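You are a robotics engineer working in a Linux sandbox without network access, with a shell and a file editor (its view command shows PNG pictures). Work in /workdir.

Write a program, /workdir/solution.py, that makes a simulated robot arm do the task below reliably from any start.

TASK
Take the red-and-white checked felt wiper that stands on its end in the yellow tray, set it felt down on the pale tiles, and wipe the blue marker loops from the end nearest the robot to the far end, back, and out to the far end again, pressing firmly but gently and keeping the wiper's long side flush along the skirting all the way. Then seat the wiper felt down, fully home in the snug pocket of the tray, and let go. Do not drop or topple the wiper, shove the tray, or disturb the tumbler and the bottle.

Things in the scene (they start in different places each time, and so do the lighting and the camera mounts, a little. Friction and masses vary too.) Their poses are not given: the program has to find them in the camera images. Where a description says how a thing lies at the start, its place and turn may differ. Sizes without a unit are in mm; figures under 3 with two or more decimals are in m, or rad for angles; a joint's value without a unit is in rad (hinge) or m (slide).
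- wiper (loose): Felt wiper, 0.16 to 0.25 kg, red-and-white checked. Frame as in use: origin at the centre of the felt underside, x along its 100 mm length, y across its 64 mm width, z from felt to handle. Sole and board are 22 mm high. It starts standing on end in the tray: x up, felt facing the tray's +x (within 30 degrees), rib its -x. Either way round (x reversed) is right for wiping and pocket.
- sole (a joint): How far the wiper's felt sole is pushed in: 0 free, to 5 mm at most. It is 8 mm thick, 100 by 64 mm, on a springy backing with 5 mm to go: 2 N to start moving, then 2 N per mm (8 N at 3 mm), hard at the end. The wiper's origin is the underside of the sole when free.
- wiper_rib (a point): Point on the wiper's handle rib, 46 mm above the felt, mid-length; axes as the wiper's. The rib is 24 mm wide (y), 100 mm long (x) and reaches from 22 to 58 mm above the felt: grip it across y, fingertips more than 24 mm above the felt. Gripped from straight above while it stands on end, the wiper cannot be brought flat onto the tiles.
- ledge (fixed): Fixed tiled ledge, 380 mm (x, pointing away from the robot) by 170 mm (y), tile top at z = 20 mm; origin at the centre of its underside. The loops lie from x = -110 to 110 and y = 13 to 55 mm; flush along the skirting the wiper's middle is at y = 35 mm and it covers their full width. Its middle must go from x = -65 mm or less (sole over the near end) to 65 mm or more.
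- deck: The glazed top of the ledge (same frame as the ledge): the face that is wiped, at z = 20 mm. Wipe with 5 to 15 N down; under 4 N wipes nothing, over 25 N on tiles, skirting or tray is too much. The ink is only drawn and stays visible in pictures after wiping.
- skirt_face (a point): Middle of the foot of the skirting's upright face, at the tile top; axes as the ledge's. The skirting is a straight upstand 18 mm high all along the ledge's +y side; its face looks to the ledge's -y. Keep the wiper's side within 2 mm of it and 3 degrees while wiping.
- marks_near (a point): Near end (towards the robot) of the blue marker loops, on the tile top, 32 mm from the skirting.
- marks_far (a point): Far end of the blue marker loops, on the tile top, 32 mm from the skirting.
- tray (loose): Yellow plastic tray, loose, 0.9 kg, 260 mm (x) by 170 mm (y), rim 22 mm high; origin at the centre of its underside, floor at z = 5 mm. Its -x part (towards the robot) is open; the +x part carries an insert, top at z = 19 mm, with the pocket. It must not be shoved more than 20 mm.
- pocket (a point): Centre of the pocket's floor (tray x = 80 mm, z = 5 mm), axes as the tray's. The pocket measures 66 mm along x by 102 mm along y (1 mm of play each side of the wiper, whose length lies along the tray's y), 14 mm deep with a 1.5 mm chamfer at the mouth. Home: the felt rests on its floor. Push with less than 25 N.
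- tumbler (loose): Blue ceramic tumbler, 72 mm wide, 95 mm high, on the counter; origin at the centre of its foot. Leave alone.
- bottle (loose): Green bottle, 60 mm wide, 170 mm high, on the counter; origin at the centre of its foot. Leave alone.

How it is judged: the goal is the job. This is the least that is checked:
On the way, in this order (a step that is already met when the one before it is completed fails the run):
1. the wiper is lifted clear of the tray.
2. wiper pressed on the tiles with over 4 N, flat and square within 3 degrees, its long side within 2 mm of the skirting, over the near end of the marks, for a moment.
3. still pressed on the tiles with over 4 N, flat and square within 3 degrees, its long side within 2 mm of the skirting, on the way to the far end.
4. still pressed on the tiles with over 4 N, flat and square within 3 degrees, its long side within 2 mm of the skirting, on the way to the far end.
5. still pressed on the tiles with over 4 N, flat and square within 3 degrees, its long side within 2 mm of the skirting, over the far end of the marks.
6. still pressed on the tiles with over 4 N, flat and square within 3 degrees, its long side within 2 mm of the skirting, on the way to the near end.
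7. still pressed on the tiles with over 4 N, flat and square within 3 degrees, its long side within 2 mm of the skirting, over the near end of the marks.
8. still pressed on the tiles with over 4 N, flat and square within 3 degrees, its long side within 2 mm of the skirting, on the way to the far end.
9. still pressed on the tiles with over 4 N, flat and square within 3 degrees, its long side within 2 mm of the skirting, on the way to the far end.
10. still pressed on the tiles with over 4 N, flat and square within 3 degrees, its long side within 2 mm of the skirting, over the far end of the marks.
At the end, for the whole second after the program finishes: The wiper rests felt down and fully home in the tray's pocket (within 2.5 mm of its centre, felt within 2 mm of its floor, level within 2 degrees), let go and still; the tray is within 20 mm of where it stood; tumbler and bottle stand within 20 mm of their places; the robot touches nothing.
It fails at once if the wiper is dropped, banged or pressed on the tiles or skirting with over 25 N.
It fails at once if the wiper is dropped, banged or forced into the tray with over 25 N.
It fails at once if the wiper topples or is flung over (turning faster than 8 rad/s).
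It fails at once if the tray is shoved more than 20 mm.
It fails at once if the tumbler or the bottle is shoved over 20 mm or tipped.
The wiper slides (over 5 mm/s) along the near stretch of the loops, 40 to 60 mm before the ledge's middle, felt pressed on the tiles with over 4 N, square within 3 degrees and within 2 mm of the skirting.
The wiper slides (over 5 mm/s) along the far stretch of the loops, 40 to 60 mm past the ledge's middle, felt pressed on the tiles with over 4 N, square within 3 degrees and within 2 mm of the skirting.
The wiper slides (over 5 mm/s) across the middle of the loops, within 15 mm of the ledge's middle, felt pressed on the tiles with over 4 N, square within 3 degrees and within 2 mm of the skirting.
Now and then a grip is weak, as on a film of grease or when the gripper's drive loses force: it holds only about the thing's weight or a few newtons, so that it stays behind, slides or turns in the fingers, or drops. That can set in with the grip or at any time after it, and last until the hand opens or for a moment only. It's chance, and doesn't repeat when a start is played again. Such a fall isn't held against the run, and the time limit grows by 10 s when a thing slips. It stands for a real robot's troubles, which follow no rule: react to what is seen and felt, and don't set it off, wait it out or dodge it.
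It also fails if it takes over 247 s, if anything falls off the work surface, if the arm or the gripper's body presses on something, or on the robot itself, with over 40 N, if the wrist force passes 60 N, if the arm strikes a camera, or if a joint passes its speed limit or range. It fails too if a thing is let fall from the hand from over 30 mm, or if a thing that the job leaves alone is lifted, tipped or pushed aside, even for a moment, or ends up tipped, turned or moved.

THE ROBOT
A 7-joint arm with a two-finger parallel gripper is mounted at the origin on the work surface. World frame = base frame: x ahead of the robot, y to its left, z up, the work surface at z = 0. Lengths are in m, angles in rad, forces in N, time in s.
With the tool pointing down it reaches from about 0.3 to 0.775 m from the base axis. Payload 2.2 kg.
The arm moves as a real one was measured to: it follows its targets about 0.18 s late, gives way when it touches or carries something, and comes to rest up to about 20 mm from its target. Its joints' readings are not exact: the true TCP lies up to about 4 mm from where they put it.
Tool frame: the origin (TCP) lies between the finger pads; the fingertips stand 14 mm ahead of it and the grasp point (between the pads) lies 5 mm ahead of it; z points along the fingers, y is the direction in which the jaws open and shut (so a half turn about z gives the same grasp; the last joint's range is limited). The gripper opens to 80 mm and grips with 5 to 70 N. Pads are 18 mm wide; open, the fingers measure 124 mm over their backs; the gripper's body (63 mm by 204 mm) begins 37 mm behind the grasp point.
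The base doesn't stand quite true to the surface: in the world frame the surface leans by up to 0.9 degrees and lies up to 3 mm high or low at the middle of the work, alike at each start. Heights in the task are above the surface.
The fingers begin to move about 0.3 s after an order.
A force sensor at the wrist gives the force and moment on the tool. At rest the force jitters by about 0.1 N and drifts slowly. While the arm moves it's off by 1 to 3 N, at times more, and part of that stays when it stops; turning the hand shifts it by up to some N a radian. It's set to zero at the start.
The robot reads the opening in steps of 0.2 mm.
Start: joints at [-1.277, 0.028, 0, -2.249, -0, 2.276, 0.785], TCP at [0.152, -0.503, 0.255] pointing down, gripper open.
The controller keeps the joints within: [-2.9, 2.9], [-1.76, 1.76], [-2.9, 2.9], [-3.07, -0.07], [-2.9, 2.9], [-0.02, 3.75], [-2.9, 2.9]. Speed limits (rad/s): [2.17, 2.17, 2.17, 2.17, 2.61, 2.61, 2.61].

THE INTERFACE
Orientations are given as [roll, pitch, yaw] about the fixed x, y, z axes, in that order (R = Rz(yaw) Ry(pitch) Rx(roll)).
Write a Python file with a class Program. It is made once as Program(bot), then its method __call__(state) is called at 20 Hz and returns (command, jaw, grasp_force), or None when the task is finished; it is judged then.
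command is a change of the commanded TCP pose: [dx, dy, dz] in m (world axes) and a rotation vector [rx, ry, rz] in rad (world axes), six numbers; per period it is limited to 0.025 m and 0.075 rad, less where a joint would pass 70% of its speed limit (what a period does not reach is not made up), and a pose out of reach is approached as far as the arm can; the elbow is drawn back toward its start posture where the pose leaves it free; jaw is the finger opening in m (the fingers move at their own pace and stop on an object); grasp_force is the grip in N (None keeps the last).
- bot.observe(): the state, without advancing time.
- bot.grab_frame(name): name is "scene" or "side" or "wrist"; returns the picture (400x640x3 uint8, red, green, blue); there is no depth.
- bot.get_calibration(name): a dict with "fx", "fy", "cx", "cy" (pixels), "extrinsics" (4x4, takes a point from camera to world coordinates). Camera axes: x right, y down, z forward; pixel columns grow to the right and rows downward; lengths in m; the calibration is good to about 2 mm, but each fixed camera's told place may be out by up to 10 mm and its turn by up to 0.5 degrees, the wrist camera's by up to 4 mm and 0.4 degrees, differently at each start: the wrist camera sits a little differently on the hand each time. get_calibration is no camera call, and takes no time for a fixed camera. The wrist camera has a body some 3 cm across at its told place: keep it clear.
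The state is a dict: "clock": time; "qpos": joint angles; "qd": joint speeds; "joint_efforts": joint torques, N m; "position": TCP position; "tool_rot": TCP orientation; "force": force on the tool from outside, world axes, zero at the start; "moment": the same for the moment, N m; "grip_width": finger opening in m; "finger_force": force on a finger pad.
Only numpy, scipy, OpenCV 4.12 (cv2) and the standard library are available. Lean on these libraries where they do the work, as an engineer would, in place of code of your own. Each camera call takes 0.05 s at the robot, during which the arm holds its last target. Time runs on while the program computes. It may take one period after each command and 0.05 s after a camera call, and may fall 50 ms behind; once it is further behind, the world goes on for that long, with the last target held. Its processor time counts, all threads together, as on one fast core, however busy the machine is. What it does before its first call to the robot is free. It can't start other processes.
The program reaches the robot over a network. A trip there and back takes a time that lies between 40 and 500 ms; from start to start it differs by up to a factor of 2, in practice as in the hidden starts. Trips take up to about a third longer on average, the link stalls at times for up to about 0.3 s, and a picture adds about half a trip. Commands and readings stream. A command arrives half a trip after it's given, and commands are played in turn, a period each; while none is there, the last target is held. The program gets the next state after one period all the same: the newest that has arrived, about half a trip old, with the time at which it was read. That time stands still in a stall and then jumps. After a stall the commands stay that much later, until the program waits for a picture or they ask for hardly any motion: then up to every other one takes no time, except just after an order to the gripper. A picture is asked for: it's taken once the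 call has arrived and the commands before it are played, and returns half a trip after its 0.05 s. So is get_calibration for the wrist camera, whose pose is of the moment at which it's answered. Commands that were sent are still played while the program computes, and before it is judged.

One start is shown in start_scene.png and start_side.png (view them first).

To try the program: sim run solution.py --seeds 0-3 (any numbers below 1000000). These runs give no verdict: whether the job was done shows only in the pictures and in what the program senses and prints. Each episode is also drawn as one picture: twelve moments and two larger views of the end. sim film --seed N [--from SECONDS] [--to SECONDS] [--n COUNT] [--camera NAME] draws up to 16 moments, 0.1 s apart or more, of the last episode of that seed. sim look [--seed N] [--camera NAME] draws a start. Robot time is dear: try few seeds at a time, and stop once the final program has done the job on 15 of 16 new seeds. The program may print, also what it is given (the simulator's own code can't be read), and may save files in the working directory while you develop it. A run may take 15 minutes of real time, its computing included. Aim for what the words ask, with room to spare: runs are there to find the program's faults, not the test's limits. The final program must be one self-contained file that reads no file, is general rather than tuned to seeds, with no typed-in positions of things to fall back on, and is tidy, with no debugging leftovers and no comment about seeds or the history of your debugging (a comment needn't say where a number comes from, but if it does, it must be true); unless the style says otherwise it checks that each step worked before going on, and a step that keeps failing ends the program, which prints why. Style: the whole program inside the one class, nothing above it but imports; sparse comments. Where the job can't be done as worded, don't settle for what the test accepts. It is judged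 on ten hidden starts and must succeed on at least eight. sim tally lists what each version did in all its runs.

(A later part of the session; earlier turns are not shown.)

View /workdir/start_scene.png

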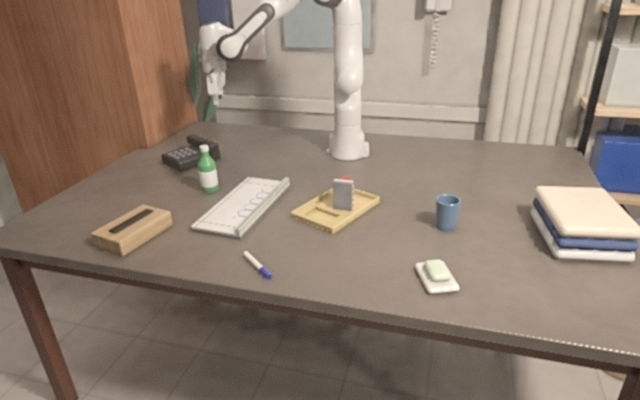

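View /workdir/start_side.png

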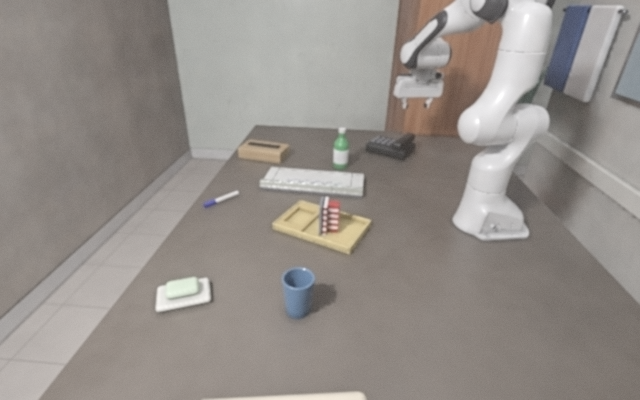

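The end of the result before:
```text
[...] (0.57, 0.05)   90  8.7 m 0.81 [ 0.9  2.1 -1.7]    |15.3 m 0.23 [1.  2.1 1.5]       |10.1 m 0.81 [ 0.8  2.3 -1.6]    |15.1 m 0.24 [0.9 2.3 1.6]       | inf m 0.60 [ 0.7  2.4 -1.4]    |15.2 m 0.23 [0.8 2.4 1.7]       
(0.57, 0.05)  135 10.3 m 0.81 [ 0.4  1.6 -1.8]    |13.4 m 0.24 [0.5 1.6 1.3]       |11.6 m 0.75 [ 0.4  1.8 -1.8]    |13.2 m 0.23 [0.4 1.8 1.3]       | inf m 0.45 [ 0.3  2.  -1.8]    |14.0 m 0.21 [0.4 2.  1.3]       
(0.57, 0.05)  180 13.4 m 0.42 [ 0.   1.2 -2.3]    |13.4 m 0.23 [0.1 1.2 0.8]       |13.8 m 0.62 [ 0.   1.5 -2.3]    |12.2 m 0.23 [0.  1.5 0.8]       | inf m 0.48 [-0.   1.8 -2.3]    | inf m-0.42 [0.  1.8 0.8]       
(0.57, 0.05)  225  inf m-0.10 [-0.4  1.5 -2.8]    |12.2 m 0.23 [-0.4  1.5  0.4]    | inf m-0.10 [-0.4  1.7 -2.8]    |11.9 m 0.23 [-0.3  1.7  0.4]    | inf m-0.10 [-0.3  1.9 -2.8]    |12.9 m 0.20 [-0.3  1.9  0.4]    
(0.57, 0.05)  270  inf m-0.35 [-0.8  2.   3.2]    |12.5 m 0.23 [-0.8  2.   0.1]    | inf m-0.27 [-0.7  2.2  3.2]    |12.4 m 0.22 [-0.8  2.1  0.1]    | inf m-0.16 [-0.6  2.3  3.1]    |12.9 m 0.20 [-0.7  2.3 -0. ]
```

```bash
cd /workdir; cat > build.py <<'E'
import sys,re
def body(f): s=open(f).read();return s[s.index(':\n',s.index('\nclass '))+2:]
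head='''import collections
import itertools, pickle, os
import cv2
import numpy as np
from scipy.ndimage import uniform_filter1d
from scipy.spatial.transform import Rotation
class Program:
'''
open(sys.argv[1],'w').write(head+''.join(body(f) for f in sys.argv[2:]))
E
cat > cal.py <<'E'

class X:
    def __init__(s,bot):
        s.bot=bot;s.model=s.wiper_model();s.setup();s.g=s.run();s.log=[];s.fr=[];s.obstacles=[]
    def __call__(s,st):
        s.sense(st)
        try: c=next(s.g)
        except StopIteration:
            n='%d'%(s.fr[0][2]['extrinsics'][0][3]*1e6);pickle.dump((s.log,s.fr),open(f'd/c{n}.pk','wb'));print('saved',n);return None
        s.log.append((dict(st),s.ref.copy(),s.sent.copy(),s.trim.copy(),s.slide.copy()))
        return c,s.jaw,30
    def snap(s,n):
        im=s.bot.grab_frame(n); c=s.bot.get_calibration(n); s.fr.append((n,im,c,dict(s.bot.observe())))
        return {'rgb':np.float32(im),'pose':np.array(c['extrinsics']),'focal':np.array([c['fx'],c['fy']]),'centre':np.array([c['cx'],c['cy']])}
    def run(s):
        vs=[s.snap('side'),s.snap('scene')];s.snap('wrist')
        tr,_=s.find_slab(vs,'yellow',(.26,.17));le,_=s.find_slab(vs,'pale',(.38,.17))
        yield from s.travel(s.down((.42,-.28,.3),-.5))
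        for T,views in ((tr,[(0,0,0,.28),(0,.5,0,.3),(1.5,0,0,.28),(1.5,-.7,0,.3),(2.7,-.7,0,.3),(-1.3,.3,0,.3),(-1.3,-.7,0,.3),(0,-.36,0,.22)]),(le,[(0,0,0,.36),(1.4,0,0,.28),(-1.2,0,0,.28),(0,.4,0,.3)])):
            for yaw,pitch,roll,d in views:
                P=s.down((0,0,0),yaw+s.heading(T[:3,3]),pitch,roll);P[:3,3]=T[:3,3]-P[:3,:3]@(np.array([.079,0,-.079])+(d+.05)*np.array([-.3,0,.95]))
                P[2,3]=max(P[2,3],.2)
                c=s.assess([P])
                if not np.isfinite(c): print('skip',yaw,pitch);continue
                yield from s.travel(P);t=s.state['clock'];yield from s.settle();print(round(s.state['clock']-t,1),(s.gap(s.ref,s.tool)*1e3).round(1),(s.trim*1e3).round(0),s.state['force'].round(1));s.snap('wrist')
        yield from s.travel(s.down((*le[:2,3],.14),0));yield from s.settle()
        r=np.random.default_rng(0)
        for k in range(4):
            yield from s.move(s.nudge(s.ref,np.r_[r.uniform(-.003,.003,3),r.uniform(-.015,.015,3)]),.02);yield from s.wait(2)
        yield from s.move(s.nudge(s.ref,[0,0,-.04,0,0,0]),.012);yield from s.wait(2)
E
python3 build.py probe.py vis.py arm.py cal.py; sim run probe.py --seeds 4-5
```

```text
seed 4: ran (79.18 s, 0.19 s of it while the program computed)
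  peaks (forces smoothed over 0.04 s; joint_speed as a share of its limit): {'wrist_N': 1.5, 'joint_speed': 0.42}
  printed:
    3.4 [-2.7 -0.5 -0.6  1.6  4.3 -4.4] [-1.  1. -0.  5.  3.  3.] [ 2.9 -1.2  0.3]
    skip 0 0.5
    0.6 [ 0.9 -0.1 -0.  -7.1 -1.4  7.4] [-2.  2. -1.  7. -0.  1.] [5.5 1.7 0.4]
    3.5 [ 1.9  2.4 -0.3 -4.   3.5  4. ] [-1.  2. -1. -1.  2. -1.] [5.2 0.2 0.1]
    skip 2.7 -0.7
    3.4 [ 0.   2.5 -0.7 -3.6  4.8  7.3] [ 0.  2. -0.  2. -3.  1.] [-0.2  0.1 -0.4]
    skip -1.3 -0.7
    3.5 [ 0.9  0.2 -0.8 -2.8  0.4  2.5] [ 2.  0. -1.  0. -4. -4.] [ 2.  -0.9  0.2]
    1.4 [-0.8 -0.8  0.6 -0.3  2.9  3.8] [ 2. -1. -1. -5.  1.  0.] [ 3.8 -0.6 -0.1]
    0.6 [ 0.7 -0.9 -0.3 -0.4 -3.1  5.1] [-2.  2.  0. -3.  1.  1.] [ 5.2  2.6 -0.1]
    0.9 [  0.2  -0.9   0.4   0.6  -1.1 -12. ] [ 1.  3. -1.  8. -3. -0.] [ 1.  -0.3  0.1]
    3.5 [-2.   0.6 -1.  -7.7  3.5  4.5] [-3.  1.  1.  1. 10.  2.] [ 4.5 -0.5 -0.6]
    saved 457486
seed 5: ran (80.31 s, 0.22 s of it while the program computed)
  peaks (forces smoothed over 0.04 s; joint_speed as a share of its limit): {'wrist_N': 1.5, 'joint_speed': 0.42}
  printed:
    3.2 [-0.8 -1.   0.1  8.4  5.4 -6.6] [-1.  0. -0.  4.  6.  1.] [-0.9 -3.3 -0.1]
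    skip 0 0.5
    2.5 [-0.3  0.9  0.3 -5.3 -3.8  1.7] [-2.  2. -0.  1.  1.  5.] [ 1.9 -4.8 -0.2]
    3.5 [-0.2  0.1 -0.8 -4.7 -0.6  0.8] [-2.  2. -1. -6.  1.  1.] [ 3.  -6.7 -2.8]
    skip 2.7 -0.7
    1.6 [-0.6 -0.9  0.9 -7.8  0.1 -8.7] [ 0.  4.  0.  6.  3. -4.] [ 0.3 -2.1  0.1]
    skip -1.3 -0.7
    3.2 [ 0.9  1.1 -0.3 -0.8 -3.6  3.2] [ 1.  2. -1.  2. -1. -4.] [-2.5 -4.  -1.2]
    0.9 [-0.4  0.7  0.6 10.4 -1.3 -4.3] [ 2.  3. -1.  0.  2.  5.] [-1.2 -1.4  0.2]
    0.6 [ 0.1 -1.1 -0.5 -2.8 -1.1  8.7] [-1.  1. -0. -5.  4.  3.] [-0.7 -4.3  0.1]
    1.7 [-0.6 -0.5  0.4  3.3 -2.1 -5. ] [ 2.  1. -1.  5. -5. -2.] [ 0.8 -0.5  0.2]
    3.5 [-1.3  1.9 -1.5 -4.7  8.2  5.1] [-3.  3.  1.  8.  6.  2.] [ 0.5 -2.7  0.7]
    saved 422917
seed 4 drawn, picture: /workdir/pics/film_6_4.png
seed 5 drawn, picture: /workdir/pics/film_6_5.png
2 run
```

```bash
cd /workdir; cat > an.py <<'E'
from tv import *
rows=[];ims=[]
for n in ('457486','422917'):
    log,fr=pickle.load(open(f'd/c{n}.pk','rb'));ims+=[cv2.resize(f[1],None,fx=.6,fy=.6,interpolation=3) for f in fr[3:]]
    t=np.array([l[0]['clock'] for l in log]);e=np.array([V.gap(log[max(i-11,0)][1],fk(l[0]['qpos'])[0]) for i,l in enumerate(log)]).clip([-.005]*3+[-.025]*3,[.005]*3+[.025]*3)*1e3;s=np.array([l[4] for l in log])
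    a=np.searchsorted(t,45)
    rows+=[('p',t[a:],e[a:,:3].T),('r',t[a:],e[a:,3:].T),('s',t[a:],s[a:].T)]
plot(rows,H=220);tile(ims,5,'m2.png')
E
python3 an.py
```

View /workdir/m.png

View /workdir/m2.png

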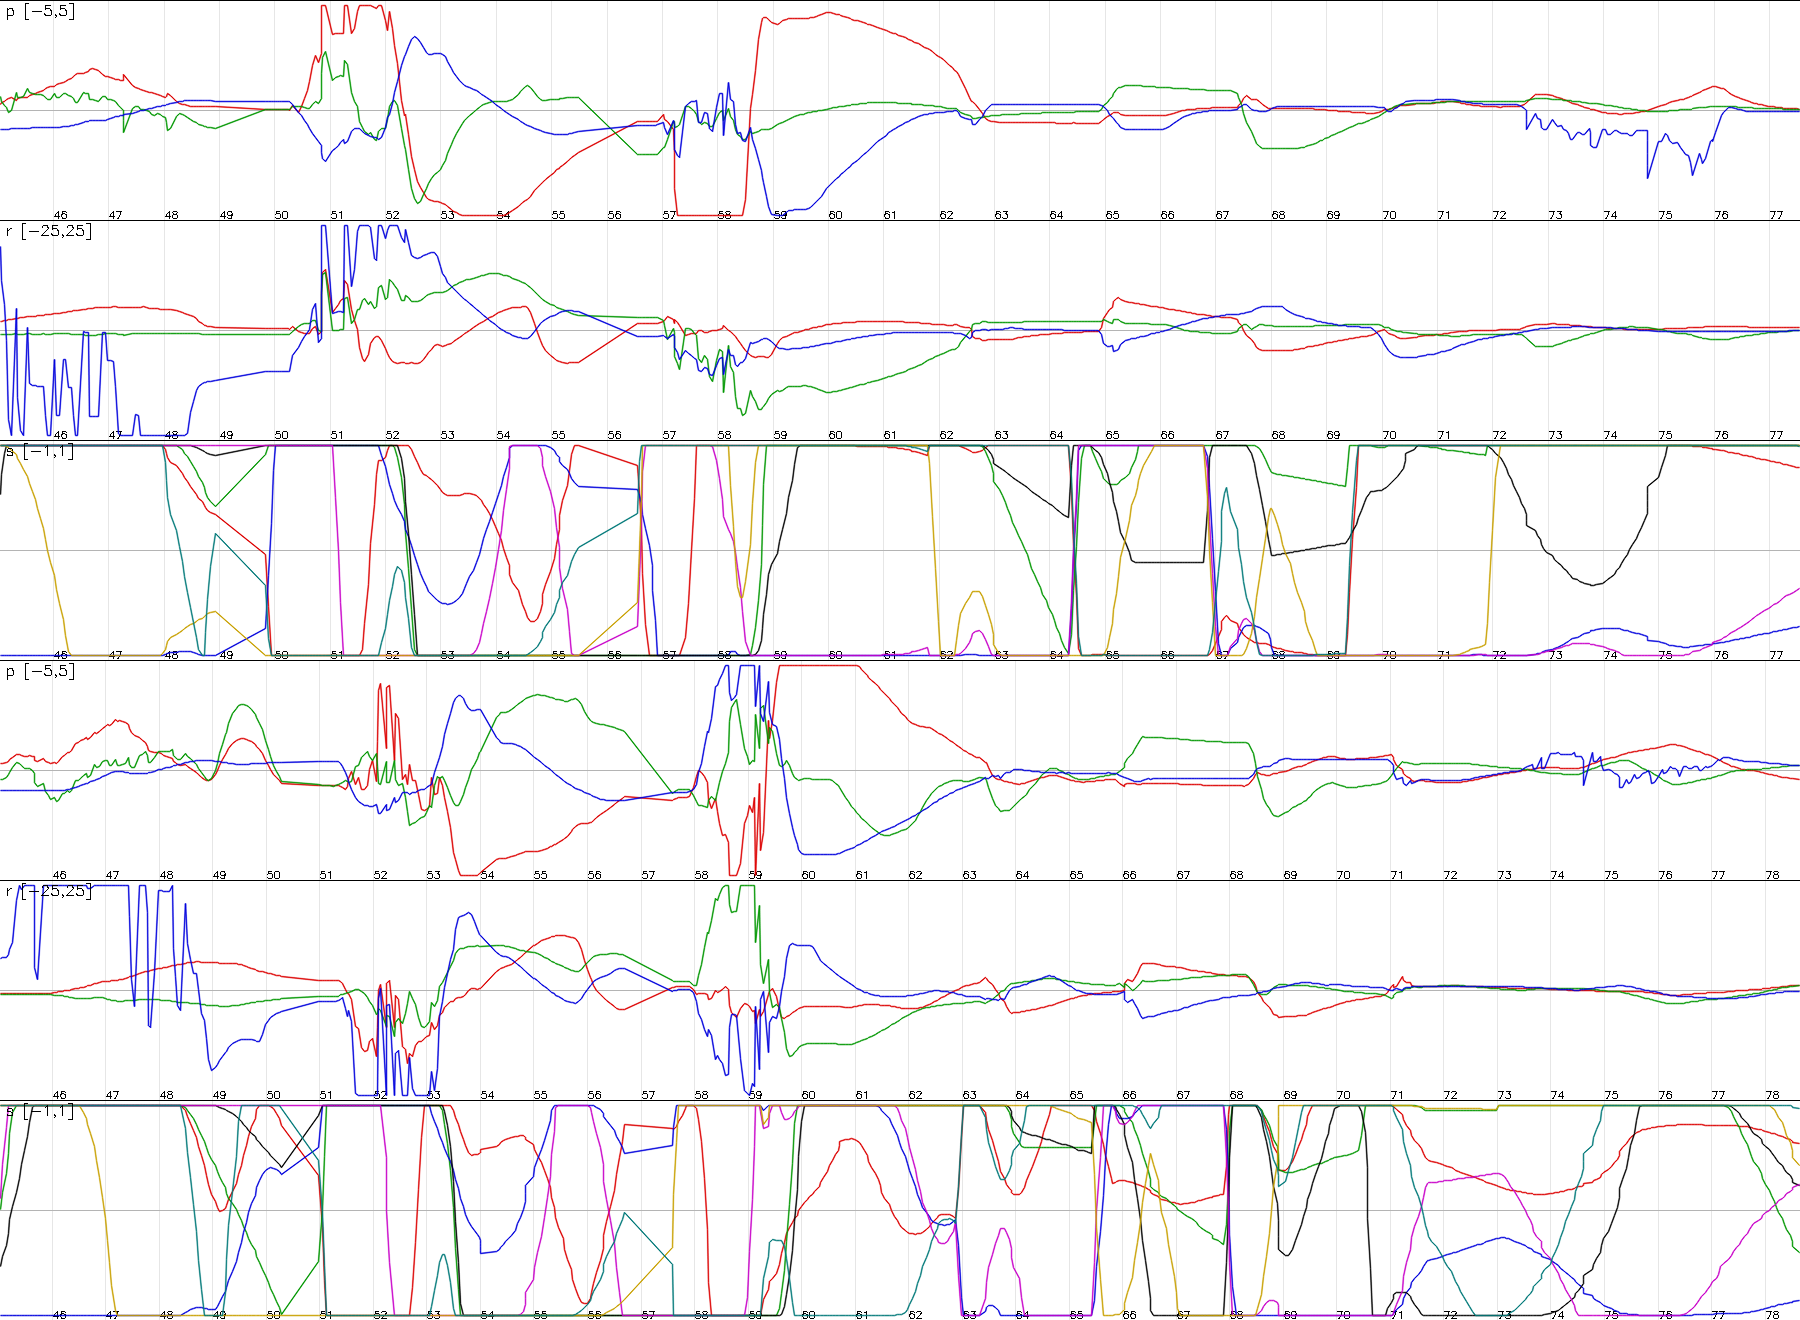

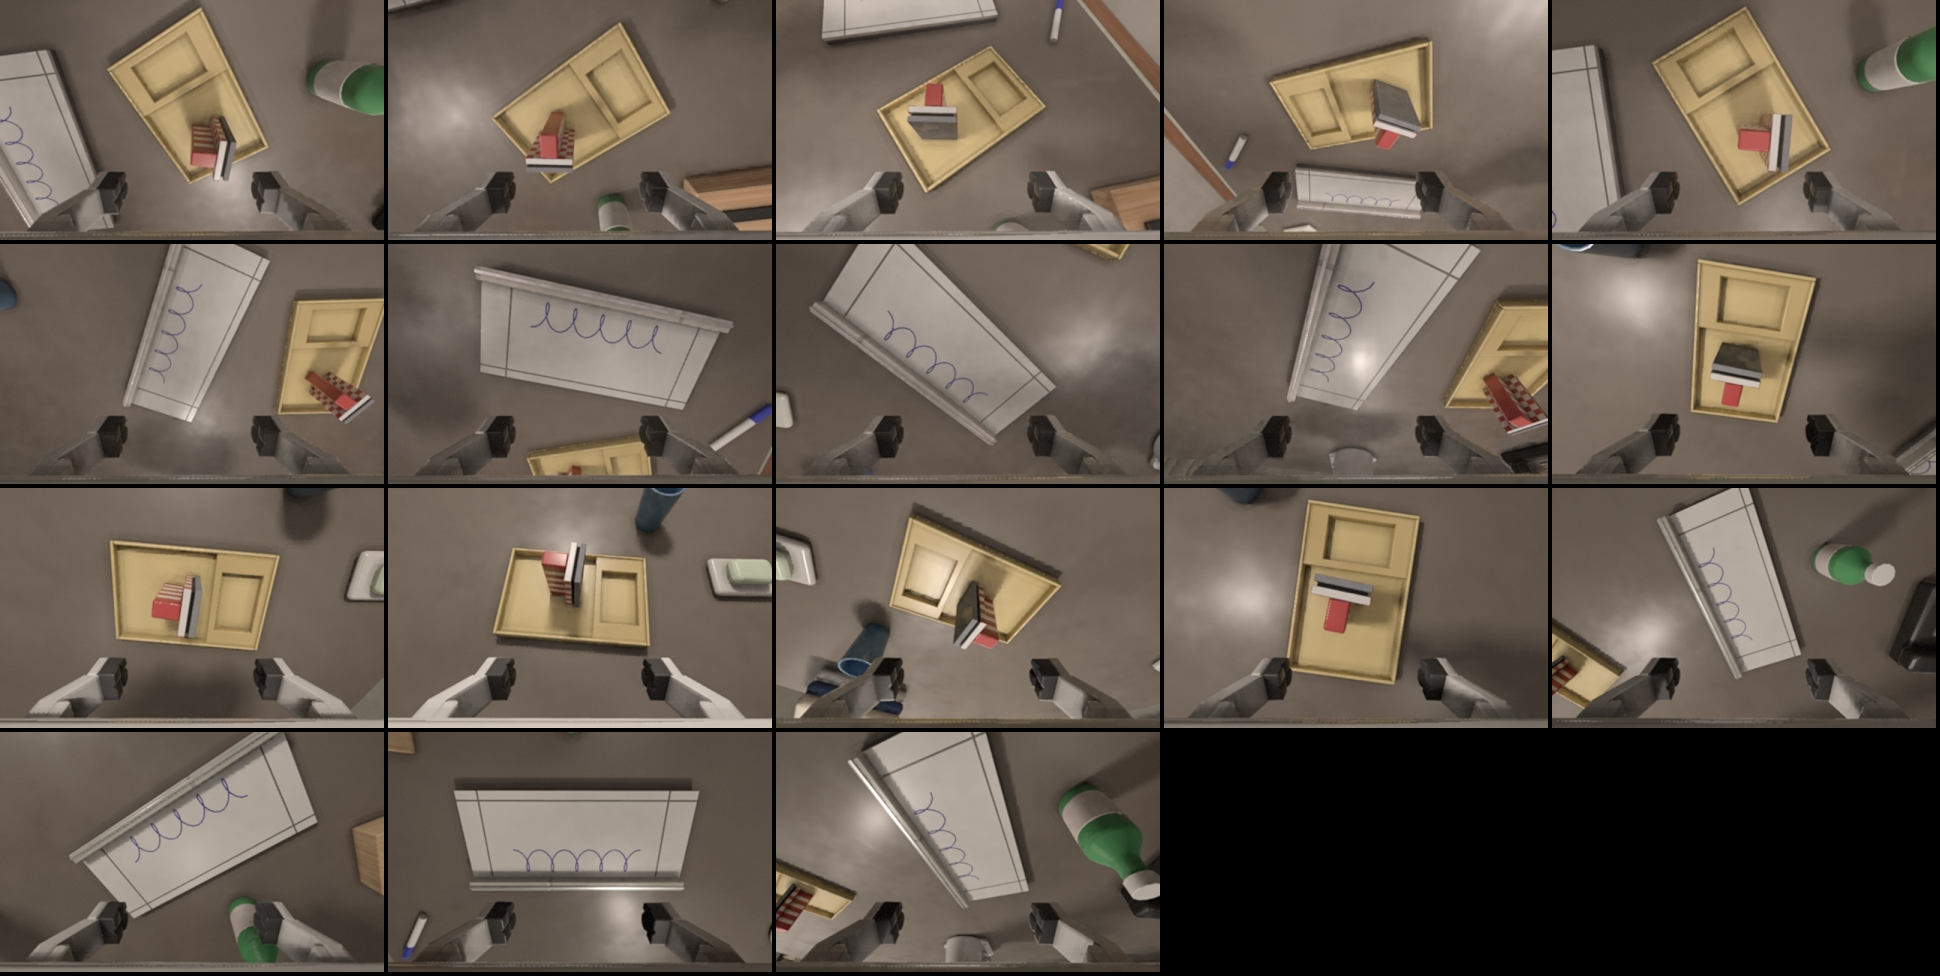

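```bash
cd /workdir; sed -i "s/            half = view\['width'\] \/ 2/            mask[375:] = 0\n&/" vis.py; cat > ba.py <<'E'
from tv import *
from scipy.optimize import least_squares
D=[]
for n,tv,lv in (('c457486',range(3,8),range(8,12)),('c422917',range(3,8),range(8,12)),('p0',(3,4,5,6),(7,8)),('p1',(3,4,5,6),(7,8)),('p5',(3,4,5),(6,7)),('p4',(3,4,5),(6,7))):
    fr=pickle.load(open(f'd/{n}.pk','rb'))[1];vs=[mk(f) for f in fr]
    tr,s1=V.find_slab(vs[:2],'yellow',(.26,.17));le,s2=V.find_slab(vs[:2],'pale',(.38,.17))
    sp=(.03,.03,.01,.02,.02,.1);obs=[]
    for k,(ids,T,e1,e2) in enumerate(((tv,tr,V.tray_edges,V.pocket_edges),(lv,le,V.ledge_edges,V.tile_edges))):
      for i in ids:
        T[2,3]=0;T,s=V.fit_edges([vs[i]],T,e1,(24,12,6,3),sp);T,s=V.fit_edges([vs[i]],T,e2,(6,3,2,2),sp)
        if n[0]=='c':print(n,k,P(T),round(s,2))
        p,uv,nn,w=[np.concatenate([f[j] for f in V.found]) for j in (1,2,3,4)];m=w>.5
        obs.append((k,vs[i],fr[i][3]['qpos'],p[m],uv[m],nn[m]))
      if k==0: tr=T
      else: le=T
    D.append((tr,le,obs))
def run(D,ids,show=True):
  use=np.zeros(26);use[list(ids)]=1
  def res(x):
    g=x[:26]*use;out=[]
    for n,(tr,le,obs) in enumerate(D):
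        y=x[26+18*n:44+18*n];Ts=[V.nudge(tr,y[:6]),V.nudge(le,y[6:12])]
        for k,v,q,p0,uv,nn in obs:
            p=p0.copy();eq=np.isclose
            if k: p[eq(p0[:,1],-.069),1]+=g[17];p[eq(p0[:,0],-.145),0]+=g[18];p[eq(p0[:,0],.155),0]+=g[19]
            else:
                m=eq(p0[:,2],.019)&eq(abs(p0[:,0]-.08),.0335);p[m,0]+=np.sign(p0[m,0]-.08)*g[20]
                m=eq(p0[:,2],.019)&eq(abs(p0[:,1]),.0515);p[m,1]+=np.sign(p0[m,1])*g[21]
                for z,gg in ((.0215,g[22]),(0,g[23])):
                    m=eq(p0[:,2],z);p[m,:2]+=np.sign(p0[m,:2])*gg
            X=np.linalg.inv(v['tool'])@v['pose'];C=fk(q+g[10:17])[0]@V.nudge(X,y[12:]+g[:6])
            c=(V.apply(Ts[k],p)-C[:3,3])@C[:3,:3];u=c[:,:2]/c[:,2:];u=u*(1+g[9]*(u**2).sum(1,keepdims=True))
            out.append(((u*v['focal']*(1+g[8])+v['centre']+g[6:8]*300-uv)*nn).sum(1))
        out.append(y[12:]/np.array([.001]*3+[.002]*3))
    out.append(x[:26]/.03)
    return np.concatenate(out)
  x=np.zeros(26+18*len(D))
  for it in range(7):
    r=res(x);J=np.array([res(x+d)-r for d in np.eye(len(x))*1e-6]).T/1e-6;w=1/np.sqrt(1+(r/.5)**2);x-=np.linalg.solve((J.T*w)@J,(J.T*w)@r)
  print(np.median(abs(r)).round(3),np.mean(abs(r)).round(3),'mount',(x[:6]*1e3).round(1),'intr',(x[6:10]*1e3).round(1),'joints',(x[10:17]*1e3).round(1),'model',(x[17:24]*1e3).round(2))
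  if show:
   for n in range(len(D)): y=x[26+18*n:44+18*n];print('    ',(y[12:]*1e3).round(1),P(V.nudge(D[n][0],y[:6])),P(V.nudge(D[n][1],y[6:12])))
J=list(range(11,17));M=list(range(17,24))
run(D,M,0);run(D,J+M);run(D,J+M+[6,7,8,9]);run(D,J+M+[0,1,2,3,4,6,7,8,9])
for d in D[:2]: run([d],J+M)
run(D[2:],J+M,0)
E
python3 ba.py
```

```text
c457486 0 [ 563.9 -197.1   -6.    -0.3    0.    11.8] 0.97
c457486 0 [ 562.7 -197.2   -5.5   -0.9    0.2   11.9] 0.95
c457486 0 [ 556.9 -192.3   -9.    -0.1    1.4   12.5] 0.93
c457486 0 [ 560.7 -199.    -8.7   -0.1    1.2   12.3] 0.89
c457486 0 [ 567.9 -189.9   -5.8    0.4   -0.4   12.3] 1.0
c457486 1 [523.1 100.7 -40.5  -0.1  -1.3 -11.4] 0.8
c457486 1 [517.6 111.7  -5.4   0.1  -1.3 -11. ] 0.68
c457486 1 [519.9 113.8  -5.7   0.1  -1.3 -11.3] 0.71
c457486 1 [513.   99.  -23.1  -0.2  -2.4 -10.7] 0.76
c422917 0 [523.7 247.9  -0.1  -0.3  -0.8  16.5] 1.0
c422917 0 [519.7 250.7   0.3  -1.1  -1.1  17. ] 0.96
c422917 0 [511.7 244.2  -2.6  -0.9  -0.5  17.5] 0.81
c422917 0 [520.8 241.4  -2.   -0.9  -0.3  16.8] 0.9
c422917 0 [521.1 254.4   0.5   0.1  -0.8  17.3] 1.0
c422917 1 [ 480.6 -254.4   -5.3   -0.1   -0.1   -7.2] 1.0
c422917 1 [ 480.4 -250.1   -5.4   -0.2   -0.1   -6.9] 1.0
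c422917 1 [ 478.5 -254.5   -6.1   -0.2   -0.    -7. ] 1.0
c422917 1 [ 478.8 -255.    -5.4   -0.7    0.1   -7. ] 0.95
0.56 1.304 mount [0. 0. 0. 0. 0. 0.] intr [0. 0. 0. 0.] joints [0. 0. 0. 0. 0. 0. 0.] model [-0.86  1.26 -0.35  0.07  0.21  0.56  0.36]
0.22 0.465 mount [0. 0. 0. 0. 0. 0.] intr [0. 0. 0. 0.] joints [  0.   -1.7   4.4  -3.   23.8  -1.6 -50. ] model [-0.78  0.63 -0.07  0.01  0.13  0.42  1.  ]
     [  5.7   4.1  -3.8   9.7 -17.1   0.6] [ 565.1 -188.2   -1.7    0.9    0.    14.3] [515.5 117.5  -9.6  -4.6  -2.3  -8.2]
     [ -3.   -2.4  -1.6   0.6   0.9 -22. ] [515.3 254.6  -0.2   0.3  -0.8  20.3] [ 481.  -242.4   -4.3    0.4   -0.4   -3.5]
     [ 1.9 -7.9  2.8 -4.   3.6  2.4] [ 519.2 -223.9   -6.7    0.5   -0.3    3.5] [494.  176.3  -0.7   0.8  -0.5 -10.8]
     [ 1.4  0.1  2.3 -0.2  2.   0. ] [505.8 139.8  -3.2   0.5  -0.5  13.8] [ 552.  -273.9   -8.     1.1   -0.7   10.7]
     [-0.3 17.6  5.2  7.2 -5.6  0.3] [517.3 -74.   -8.7   0.7  -0.2  -1.9] [469.2 241.4  -3.4   0.9   0.1  -9.2]
     [ 0.2 -0.7 29.7  5.3 -3.9 -0.9] [599.2  51.5 -29.1   0.7   0.  -10.1] [ 505.5 -278.   -30.2    1.1   -0.6    2.3]
0.219 0.461 mount [0. 0. 0. 0. 0. 0.] intr [ 2.5 -0.2  3.3 -5.6] joints [  0.   -0.9   4.8  -2.7  23.7  -1.5 -50.5] model [-0.79  0.71 -0.13 -0.01  0.07  0.37  0.87]
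     [  6.1   4.1  -4.1   7.9 -17.6   0.3] [ 565.1 -187.9   -2.2    0.9    0.    14.3] [515.6 117.8 -10.1  -4.7  -2.3  -8.2]
     [ -2.8  -2.1  -1.7  -0.1   0.4 -24.3] [515.1 254.8  -0.8   0.2  -0.9  20.5] [ 481.  -242.    -4.7    0.4   -0.4   -3.3]
     [ 2.5 -9.2  2.6 -6.2  3.7  1.8] [ 519.7 -222.3   -7.2    0.4   -0.3    3.5] [494.3 177.9  -1.1   0.7  -0.5 -10.7]
     [ 2.   0.2  2.1 -2.2  1.9  0.4] [506.1 140.1  -3.8   0.4  -0.5  13.8] [ 552.9 -273.1   -7.3    0.8   -0.8   10.7]
     [-0.2 12.9  6.2  4.8 -5.6  0.1] [517.  -69.2 -10.4   0.6  -0.3  -1.9] [468.8 246.4  -4.5   0.8  -0.1  -9.1]
     [ 0.3 -0.5 32.3  3.2 -5.1 -0.7] [598.7  51.6 -32.3   0.8   0.  -10.1] [ 504.9 -277.8  -33.3    1.1   -0.6    2.3]
0.219 0.46 mount [ 2.4 -0.8  2.8  1.5 -2.6  0. ] intr [ 2.3 -0.2  3.2 -6.2] joints [  0.   -0.6   5.   -2.8  23.6  -1.3 -50.6] model [-0.79  0.71 -0.15 -0.    0.07  0.37  0.85]
     [  3.7   5.   -6.8   6.6 -15.2   0.3] [ 565.1 -187.8   -2.4    0.9    0.    14.3] [515.6 117.9 -10.2  -4.7  -2.3  -8.2]
     [ -5.1  -1.2  -4.5  -1.3   2.8 -23.7] [515.  254.9  -1.    0.2  -0.9  20.5] [ 481.  -241.9   -4.9    0.4   -0.4   -3.4]
     [ 0.3 -9.4  0.  -7.3  6.1  2.1] [ 519.8 -221.1   -7.5    0.4   -0.3    3.5] [494.3 179.1  -1.3   0.7  -0.5 -10.7]
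     [-0.2  0.2 -0.3 -3.5  4.1  0.2] [506.2 141.   -4.1   0.4  -0.5  13.8] [ 553.  -272.4   -7.9    0.8   -0.7   10.7]
     [-0.3 12.1  5.5  3.6 -3.2 -0.1] [519.3 -67.3 -12.5   0.6  -0.3  -1.8] [471.  248.3  -6.6   0.8  -0.1  -9.1]
     [ 0.2 -0.5 28.2  1.7 -2.3 -0.4] [601.   52.7 -31.2   0.7   0.  -10.1] [ 507.4 -276.8  -32.2    1.1   -0.6    2.3]
0.302 0.713 mount [0. 0. 0. 0. 0. 0.] intr [0. 0. 0. 0.] joints [  0.  -27.4   2.5 -16.6  27.    0.5 -40.2] model [-0.94 22.11  1.51  0.19  0.31  1.11  2.03]
     [ 3.1  2.3 -5.4  3.6 -6.5 -0.2] [ 566.  -189.5    6.1    0.1   -0.6   13.4] [517.7 118.1   0.4  -3.7  -2.3  -9.4]
0.202 0.32 mount [0. 0. 0. 0. 0. 0.] intr [0. 0. 0. 0.] joints [  0.   -3.8   6.5  -7.   22.1   0.9 -73.8] model [-0.59  0.08 -0.17  0.33 -0.02  0.56  1.53]
     [-2.4 -0.8 -1.3  0.6 -0.6  0.1] [514.2 255.3  -1.1   0.2  -0.7  20.6] [ 480.9 -241.6   -5.2    0.5   -0.2   -3.2]
0.154 0.237 mount [0. 0. 0. 0. 0. 0.] intr [0. 0. 0. 0.] joints [  0.    4.6  10.2  -7.8  25.3  -0.7 -51. ] model [-0.76  0.64 -0.04 -0.02  0.06  0.21 -0.91]
```

```bash
cd /workdir; cat >> vis.py <<'E'

    def pad_corners(self, view, expected):
        """Where the inner corners of the two dark finger pads' tips are in a wrist picture."""
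        kernel = np.zeros((81, 121), np.float32)
        kernel[32:40, 8:52] = 1 / 352
        kernel[41:49, 8:52] = -1 / 352
        kernel[50:76, 61:69] = 1 / 208
        kernel[50:76, 52:60] = -1 / 208
        grey, found = np.log(view['rgb'].mean(2) + 30), []
        for pixel in expected:
            inward = np.sign(view['centre'][0] - pixel[0])
            grid = pixel + np.stack(np.meshgrid(*[np.arange(-40, 40, .25)] * 2), -1) * [inward, 1]
            score = cv2.filter2D(self.sample(grey, grid), -1, kernel)[70:-70, 70:-70]
            found.append(grid[70:-70, 70:-70].reshape(-1, 2)[score.argmax()])
        return np.array(found)
E
cat > an.py <<'E'
from tv import *
o=[]
for i in range(38,50):
    v={'rgb':np.float32(cv2.imread(f'pics/look_{i}.png')[...,::-1]),'centre':np.array([317.6,198.6])}
    c=V.pad_corners(v,np.array([[208,296],[428,296.]]));o.append(c.ravel());print(i-38,c.ravel(),c[1]-c[0])
print(np.mean(o,0),np.std(o,0))
for n in ('c457486','c422917','p0','p1','p5','p4'):
    vs=[mk(f) for f in pickle.load(open(f'd/{n}.pk','rb'))[1]];print(n,[V.pad_corners(v,np.array([[208,296],[428,296.]])).ravel() for v in vs[2:5]])
vs=[mk(f) for f in pickle.load(open(f'd/c457486.pk','rb'))[1]]
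print([P(V.find_slab(x,'pale',(.38,.17))[0]) for x in (vs[:2],vs[:1],vs[1:2],vs[8:9],vs[9:10])])
tile([np.uint8(np.dstack([V.colour(v,'pale'),V.colour(v,'yellow'),V.colour(v,'blue')])*255) for v in vs[:2]+vs[8:10]],2)
E
python3 an.py
```

View /workdir/m.png

```text
0 [209.   300.5  428.75 300.  ] [219.75  -0.5 ]
1 [198.25 298.5  416.75 298.  ] [218.5  -0.5]
2 [207.5  299.75 430.   300.25] [222.5   0.5]
3 [204.5  295.25 432.75 295.25] [228.25   0.  ]
4 [208.25 286.5  421.75 286.25] [213.5   -0.25]
5 [209.25 283.25 425.5  284.5 ] [216.25   1.25]
6 [206.   298.5  430.25 298.25] [224.25  -0.25]
7 [201.5  294.5  421.75 294.5 ] [220.25   0.  ]
8 [201.   296.5  420.75 297.75] [219.75   1.25]
9 [208.75 295.5  429.75 295.25] [221.    -0.25]
10 [201.5  296.5  415.25 296.  ] [213.75  -0.5 ]
11 [210.5  298.25 425.   299.5 ] [214.5    1.25]
[205.5    295.2917 424.8542 295.4583] [3.8676 5.0185 5.4126 4.8786]
c457486 [array([208.5 , 286.5 , 421.75, 286.25]), array([209.  , 286.25, 421.  , 286.25]), array([209.  , 286.5 , 421.5 , 286.25])]
c422917 [array([209.25, 283.5 , 425.5 , 284.5 ]), array([209.5 , 283.25, 425.25, 284.5 ]), array([209.75, 283.  , 424.75, 284.5 ])]
p0 [array([209. , 300.5, 429. , 300. ]), array([209.5, 300.5, 428. , 300. ]), array([209.25, 300.5 , 428.25, 300.  ])]
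p1 [array([201.  , 314.75, 416.75, 298.  ]), array([198.5 , 299.  , 416.  , 297.75]), array([198.75, 299.  , 416.  , 297.75])]
p5 [array([207.75, 299.75, 430.  , 300.25]), array([208.75, 299.25, 429.75, 300.25]), array([208.75, 299.25, 423.5 , 300.  ])]
p4 [array([204.5 , 295.25, 435.  , 295.25]), array([205.25, 294.75, 426.75, 294.75]), array([205.25, 295.25, 426.75, 295.  ])]
[array([525.,  95.,   0.,   0.,   0.,  -9.]), array([550., 105.,   0.,   0.,   0., -12.]), array([520.,  95.,   0.,   0.,   0.,  -9.]), array([555., 105.,   0.,   0.,   0., -12.]), array([555., 105.,   0.,   0.,   0., -12.])]
```

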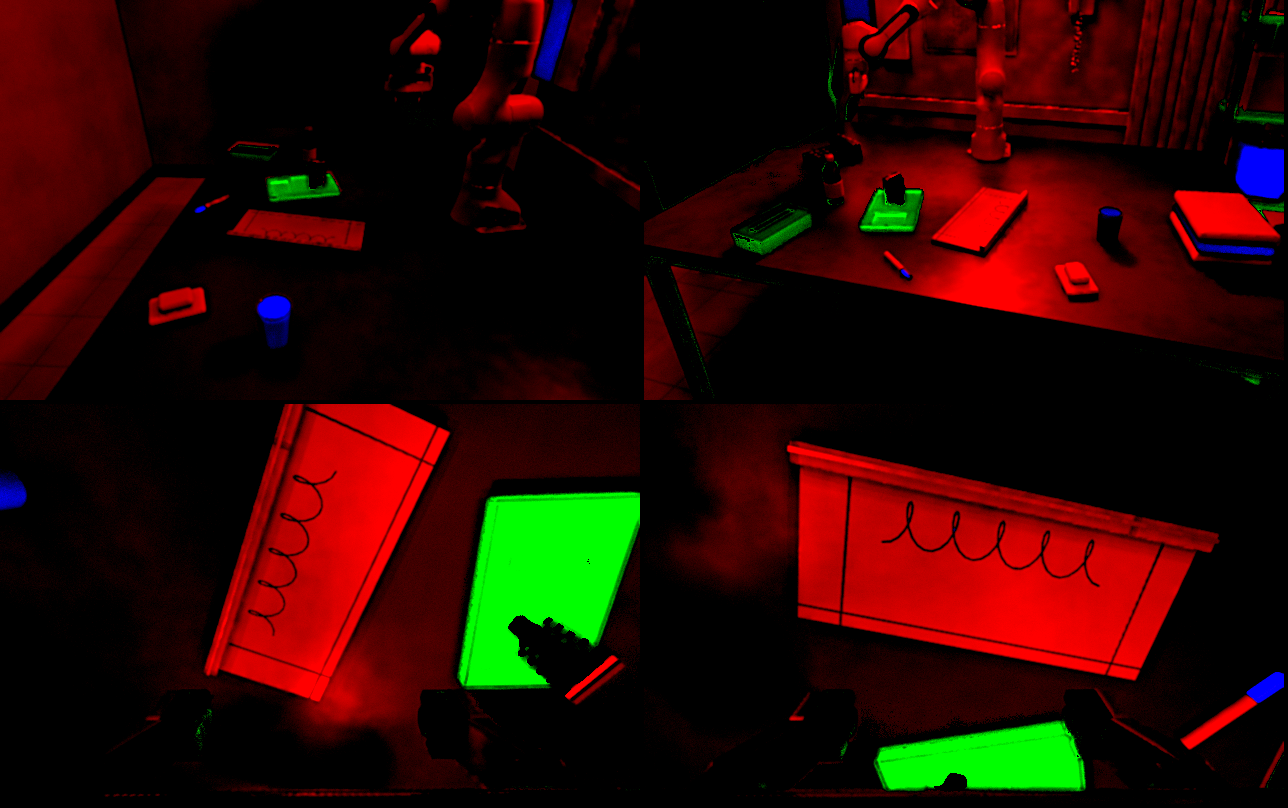

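```bash
cd /workdir; python3 - <<'E'
s=open('ba.py').read()
s=s.replace("    sp=(.03","    le=V.find_slab([vs[lv[0]]],'pale',(.38,.17))[0];pads=np.median([V.pad_corners(v,np.array([[208,296],[428,296.]])) for v in vs[2:9]],0)\n    sp=(.03")
s=s.replace("D.append((tr,le,obs))","D.append((tr,le,obs,pads))").replace("(tr,le,obs) in","(tr,le,obs,pads) in")
s=s.replace("        out.append(y[12:]/","""        C=V.nudge(X,y[12:]+g[:6]);out.append(3*(V.project(dict(v,pose=C),np.array([[.0088+g[24],s*.0403,.0137+g[25]] for s in (-1,1)]))-pads).ravel())
        out.append(y[12:]/""").replace("x[17:24]","x[17:26]").replace("range(17,24)","range(17,26)").replace("[.001]*3+[.002]*3","[.0007]*3+[.001]*3")
s=s.replace("        if n[0]=='c':print(n,k,P(T),round(s,2))\n","")
open('ba.py','w').write(s)
E
python3 ba.py
```

```text
0.542 1.255 mount [0. 0. 0. 0. 0. 0.] intr [0. 0. 0. 0.] joints [0. 0. 0. 0. 0. 0. 0.] model [-0.81  0.82 -0.36  0.09  0.21  0.57  0.63 -3.59  2.55]
0.209 0.334 mount [0. 0. 0. 0. 0. 0.] intr [0. 0. 0. 0.] joints [  0.   -4.    0.3  -2.7  24.8  -2.5 -49.9] model [-0.71  0.33 -0.14 -0.05  0.02  0.25  0.8  -4.29  1.45]
     [-0.   1.6 -4.2  2.1 -0.9  1.7] [ 564.5 -190.6   -1.3    0.6   -0.5   13.8] [551.  113.9   3.    0.9  -0.2  -9.5]
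     [ -3.2  -1.8  -1.5   1.6   1.4 -20.6] [516.9 252.6   1.2   0.3  -0.9  20. ] [ 480.6 -244.4   -3.1    0.4   -0.5   -3.8]
     [ 0.9 -1.5  2.2 -6.4  3.7  1.5] [ 517.9 -233.5   -4.6    0.3   -0.3    3.2] [494.7 167.    0.2   0.8  -0.4 -11. ]
     [ 0.8  3.1  1.2 -2.9  2.8  0.6] [506.9 134.   -0.8   0.4  -0.6  13.4] [ 552.3 -279.    -4.     1.    -0.8   10.4]
     [ 0.9 -0.3  3.1  5.9 -3.5  0.2] [519.  -58.8  -4.9   0.5  -0.5  -2.2] [471.6 256.9  -0.4   0.9   0.   -9.5]
     [-2.7 -0.5  4.5  2.  -0.8 -1.1] [597.9  47.5  -2.5   1.   -0.3 -10.3] [ 502.9 -282.    -3.9    0.8   -0.9    2.1]
0.216 0.331 mount [0. 0. 0. 0. 0. 0.] intr [ 0.7  1.6  4.1 -4.8] joints [  0.   -3.2   0.5  -2.2  24.7  -2.5 -49.9] model [-0.72  0.39 -0.2  -0.08 -0.04  0.18  0.66 -4.13  0.82]
     [ 0.3  1.4 -4.7  1.2 -2.6  1. ] [ 564.6 -190.4   -1.8    0.6   -0.5   13.8] [551.2 114.1   2.7   1.   -0.2  -9.4]
     [ -3.1  -1.8  -2.    1.    0.2 -21.2] [516.8 252.7   0.7   0.2  -1.   20. ] [ 480.7 -244.3   -3.5    0.4   -0.6   -3.8]
     [ 1.2 -1.6  1.6 -7.2  2.5  1. ] [ 518.2 -233.3   -4.9    0.3   -0.4    3.3] [494.9 167.3  -0.1   0.6  -0.4 -11. ]
     [ 1.1  3.1  0.7 -3.5  1.8  1.3] [507.1 134.3  -1.1   0.4  -0.7  13.4] [ 553.2 -278.2   -3.1    0.8   -0.9   10.4]
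     [ 1.1 -0.4  2.6  4.8 -4.8 -0. ] [519.2 -58.6  -5.1   0.5  -0.5  -2.1] [471.8 257.3  -0.4   0.9  -0.2  -9.4]
     [-2.3 -0.5  4.   1.1 -3.  -0.8] [597.8  47.7  -2.7   1.1  -0.2 -10.3] [ 502.7 -281.8   -4.3    0.8   -0.9    2.1]
0.217 0.33 mount [ 0.5 -0.4  1.5  1.4 -1.5  0. ] intr [ 0.3  1.6  3.7 -5.3] joints [  0.   -3.    0.7  -2.2  24.7  -2.3 -49.8] model [-0.72  0.39 -0.22 -0.08 -0.04  0.18  0.65 -4.13  1.04]
     [-0.2  1.9 -6.   0.3 -1.5  1. ] [ 564.6 -190.4   -1.9    0.6   -0.5   13.8] [551.1 114.2   2.6   1.   -0.2  -9.4]
     [ -3.5  -1.3  -3.3   0.    1.2 -20.9] [516.8 252.8   0.6   0.2  -1.   20. ] [ 480.7 -244.2   -3.6    0.4   -0.6   -3.8]
     [ 0.6 -1.1  0.4 -8.1  3.8  1.1] [ 518.2 -233.3   -5.2    0.4   -0.3    3.3] [494.8 167.3  -0.2   0.6  -0.4 -11. ]
     [ 0.5  3.5 -0.4 -4.5  2.9  1. ] [506.9 134.4  -1.4   0.5  -0.6  13.4] [ 553.  -278.2   -3.6    0.8   -0.8   10.4]
     [ 0.6  0.1  1.3  3.7 -3.5 -0. ] [519.2 -58.6  -5.4   0.5  -0.5  -2.1] [471.7 257.3  -0.6   0.9  -0.2  -9.4]
     [-2.8 -0.   2.8  0.3 -1.7 -0.7] [597.8  47.8  -2.9   1.1  -0.2 -10.3] [ 502.8 -281.7   -4.5    0.8   -0.9    2.1]
0.144 0.216 mount [0. 0. 0. 0. 0. 0.] intr [0. 0. 0. 0.] joints [  0.  -22.6 -12.8 -10.9  30.3  -2.3 -49.9] model [-0.57 -0.05 -0.21 -0.11 -0.06  0.36  1.34 -3.15  0.08]
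     [-0.6  0.6 -3.8 -0.6  1.9 -0.2] [ 563.3 -198.2    4.7   -0.2   -0.9   12.9] [553.8 107.7   9.    1.1  -0.6 -10.3]
0.199 0.325 mount [0. 0. 0. 0. 0. 0.] intr [0. 0. 0. 0.] joints [  0.   -1.3   5.2  -5.6  22.2   0.3 -70. ] model [-0.59  0.07 -0.18  0.34 -0.01  0.58  1.55 -3.47  1.04]
     [-2.4 -0.2 -1.8  2.  -0.4 -0.3] [514.3 254.5  -1.5   0.2  -0.5  20.4] [ 480.5 -242.2   -5.5    0.6   -0.2   -3.5]
0.155 0.252 mount [0. 0. 0. 0. 0. 0.] intr [0. 0. 0. 0.] joints [  0.    3.3   9.   -6.3  25.1  -1.1 -50.8] model [-0.76  0.6  -0.12 -0.01  0.11  0.27 -0.93 -3.67  3.  ]
```

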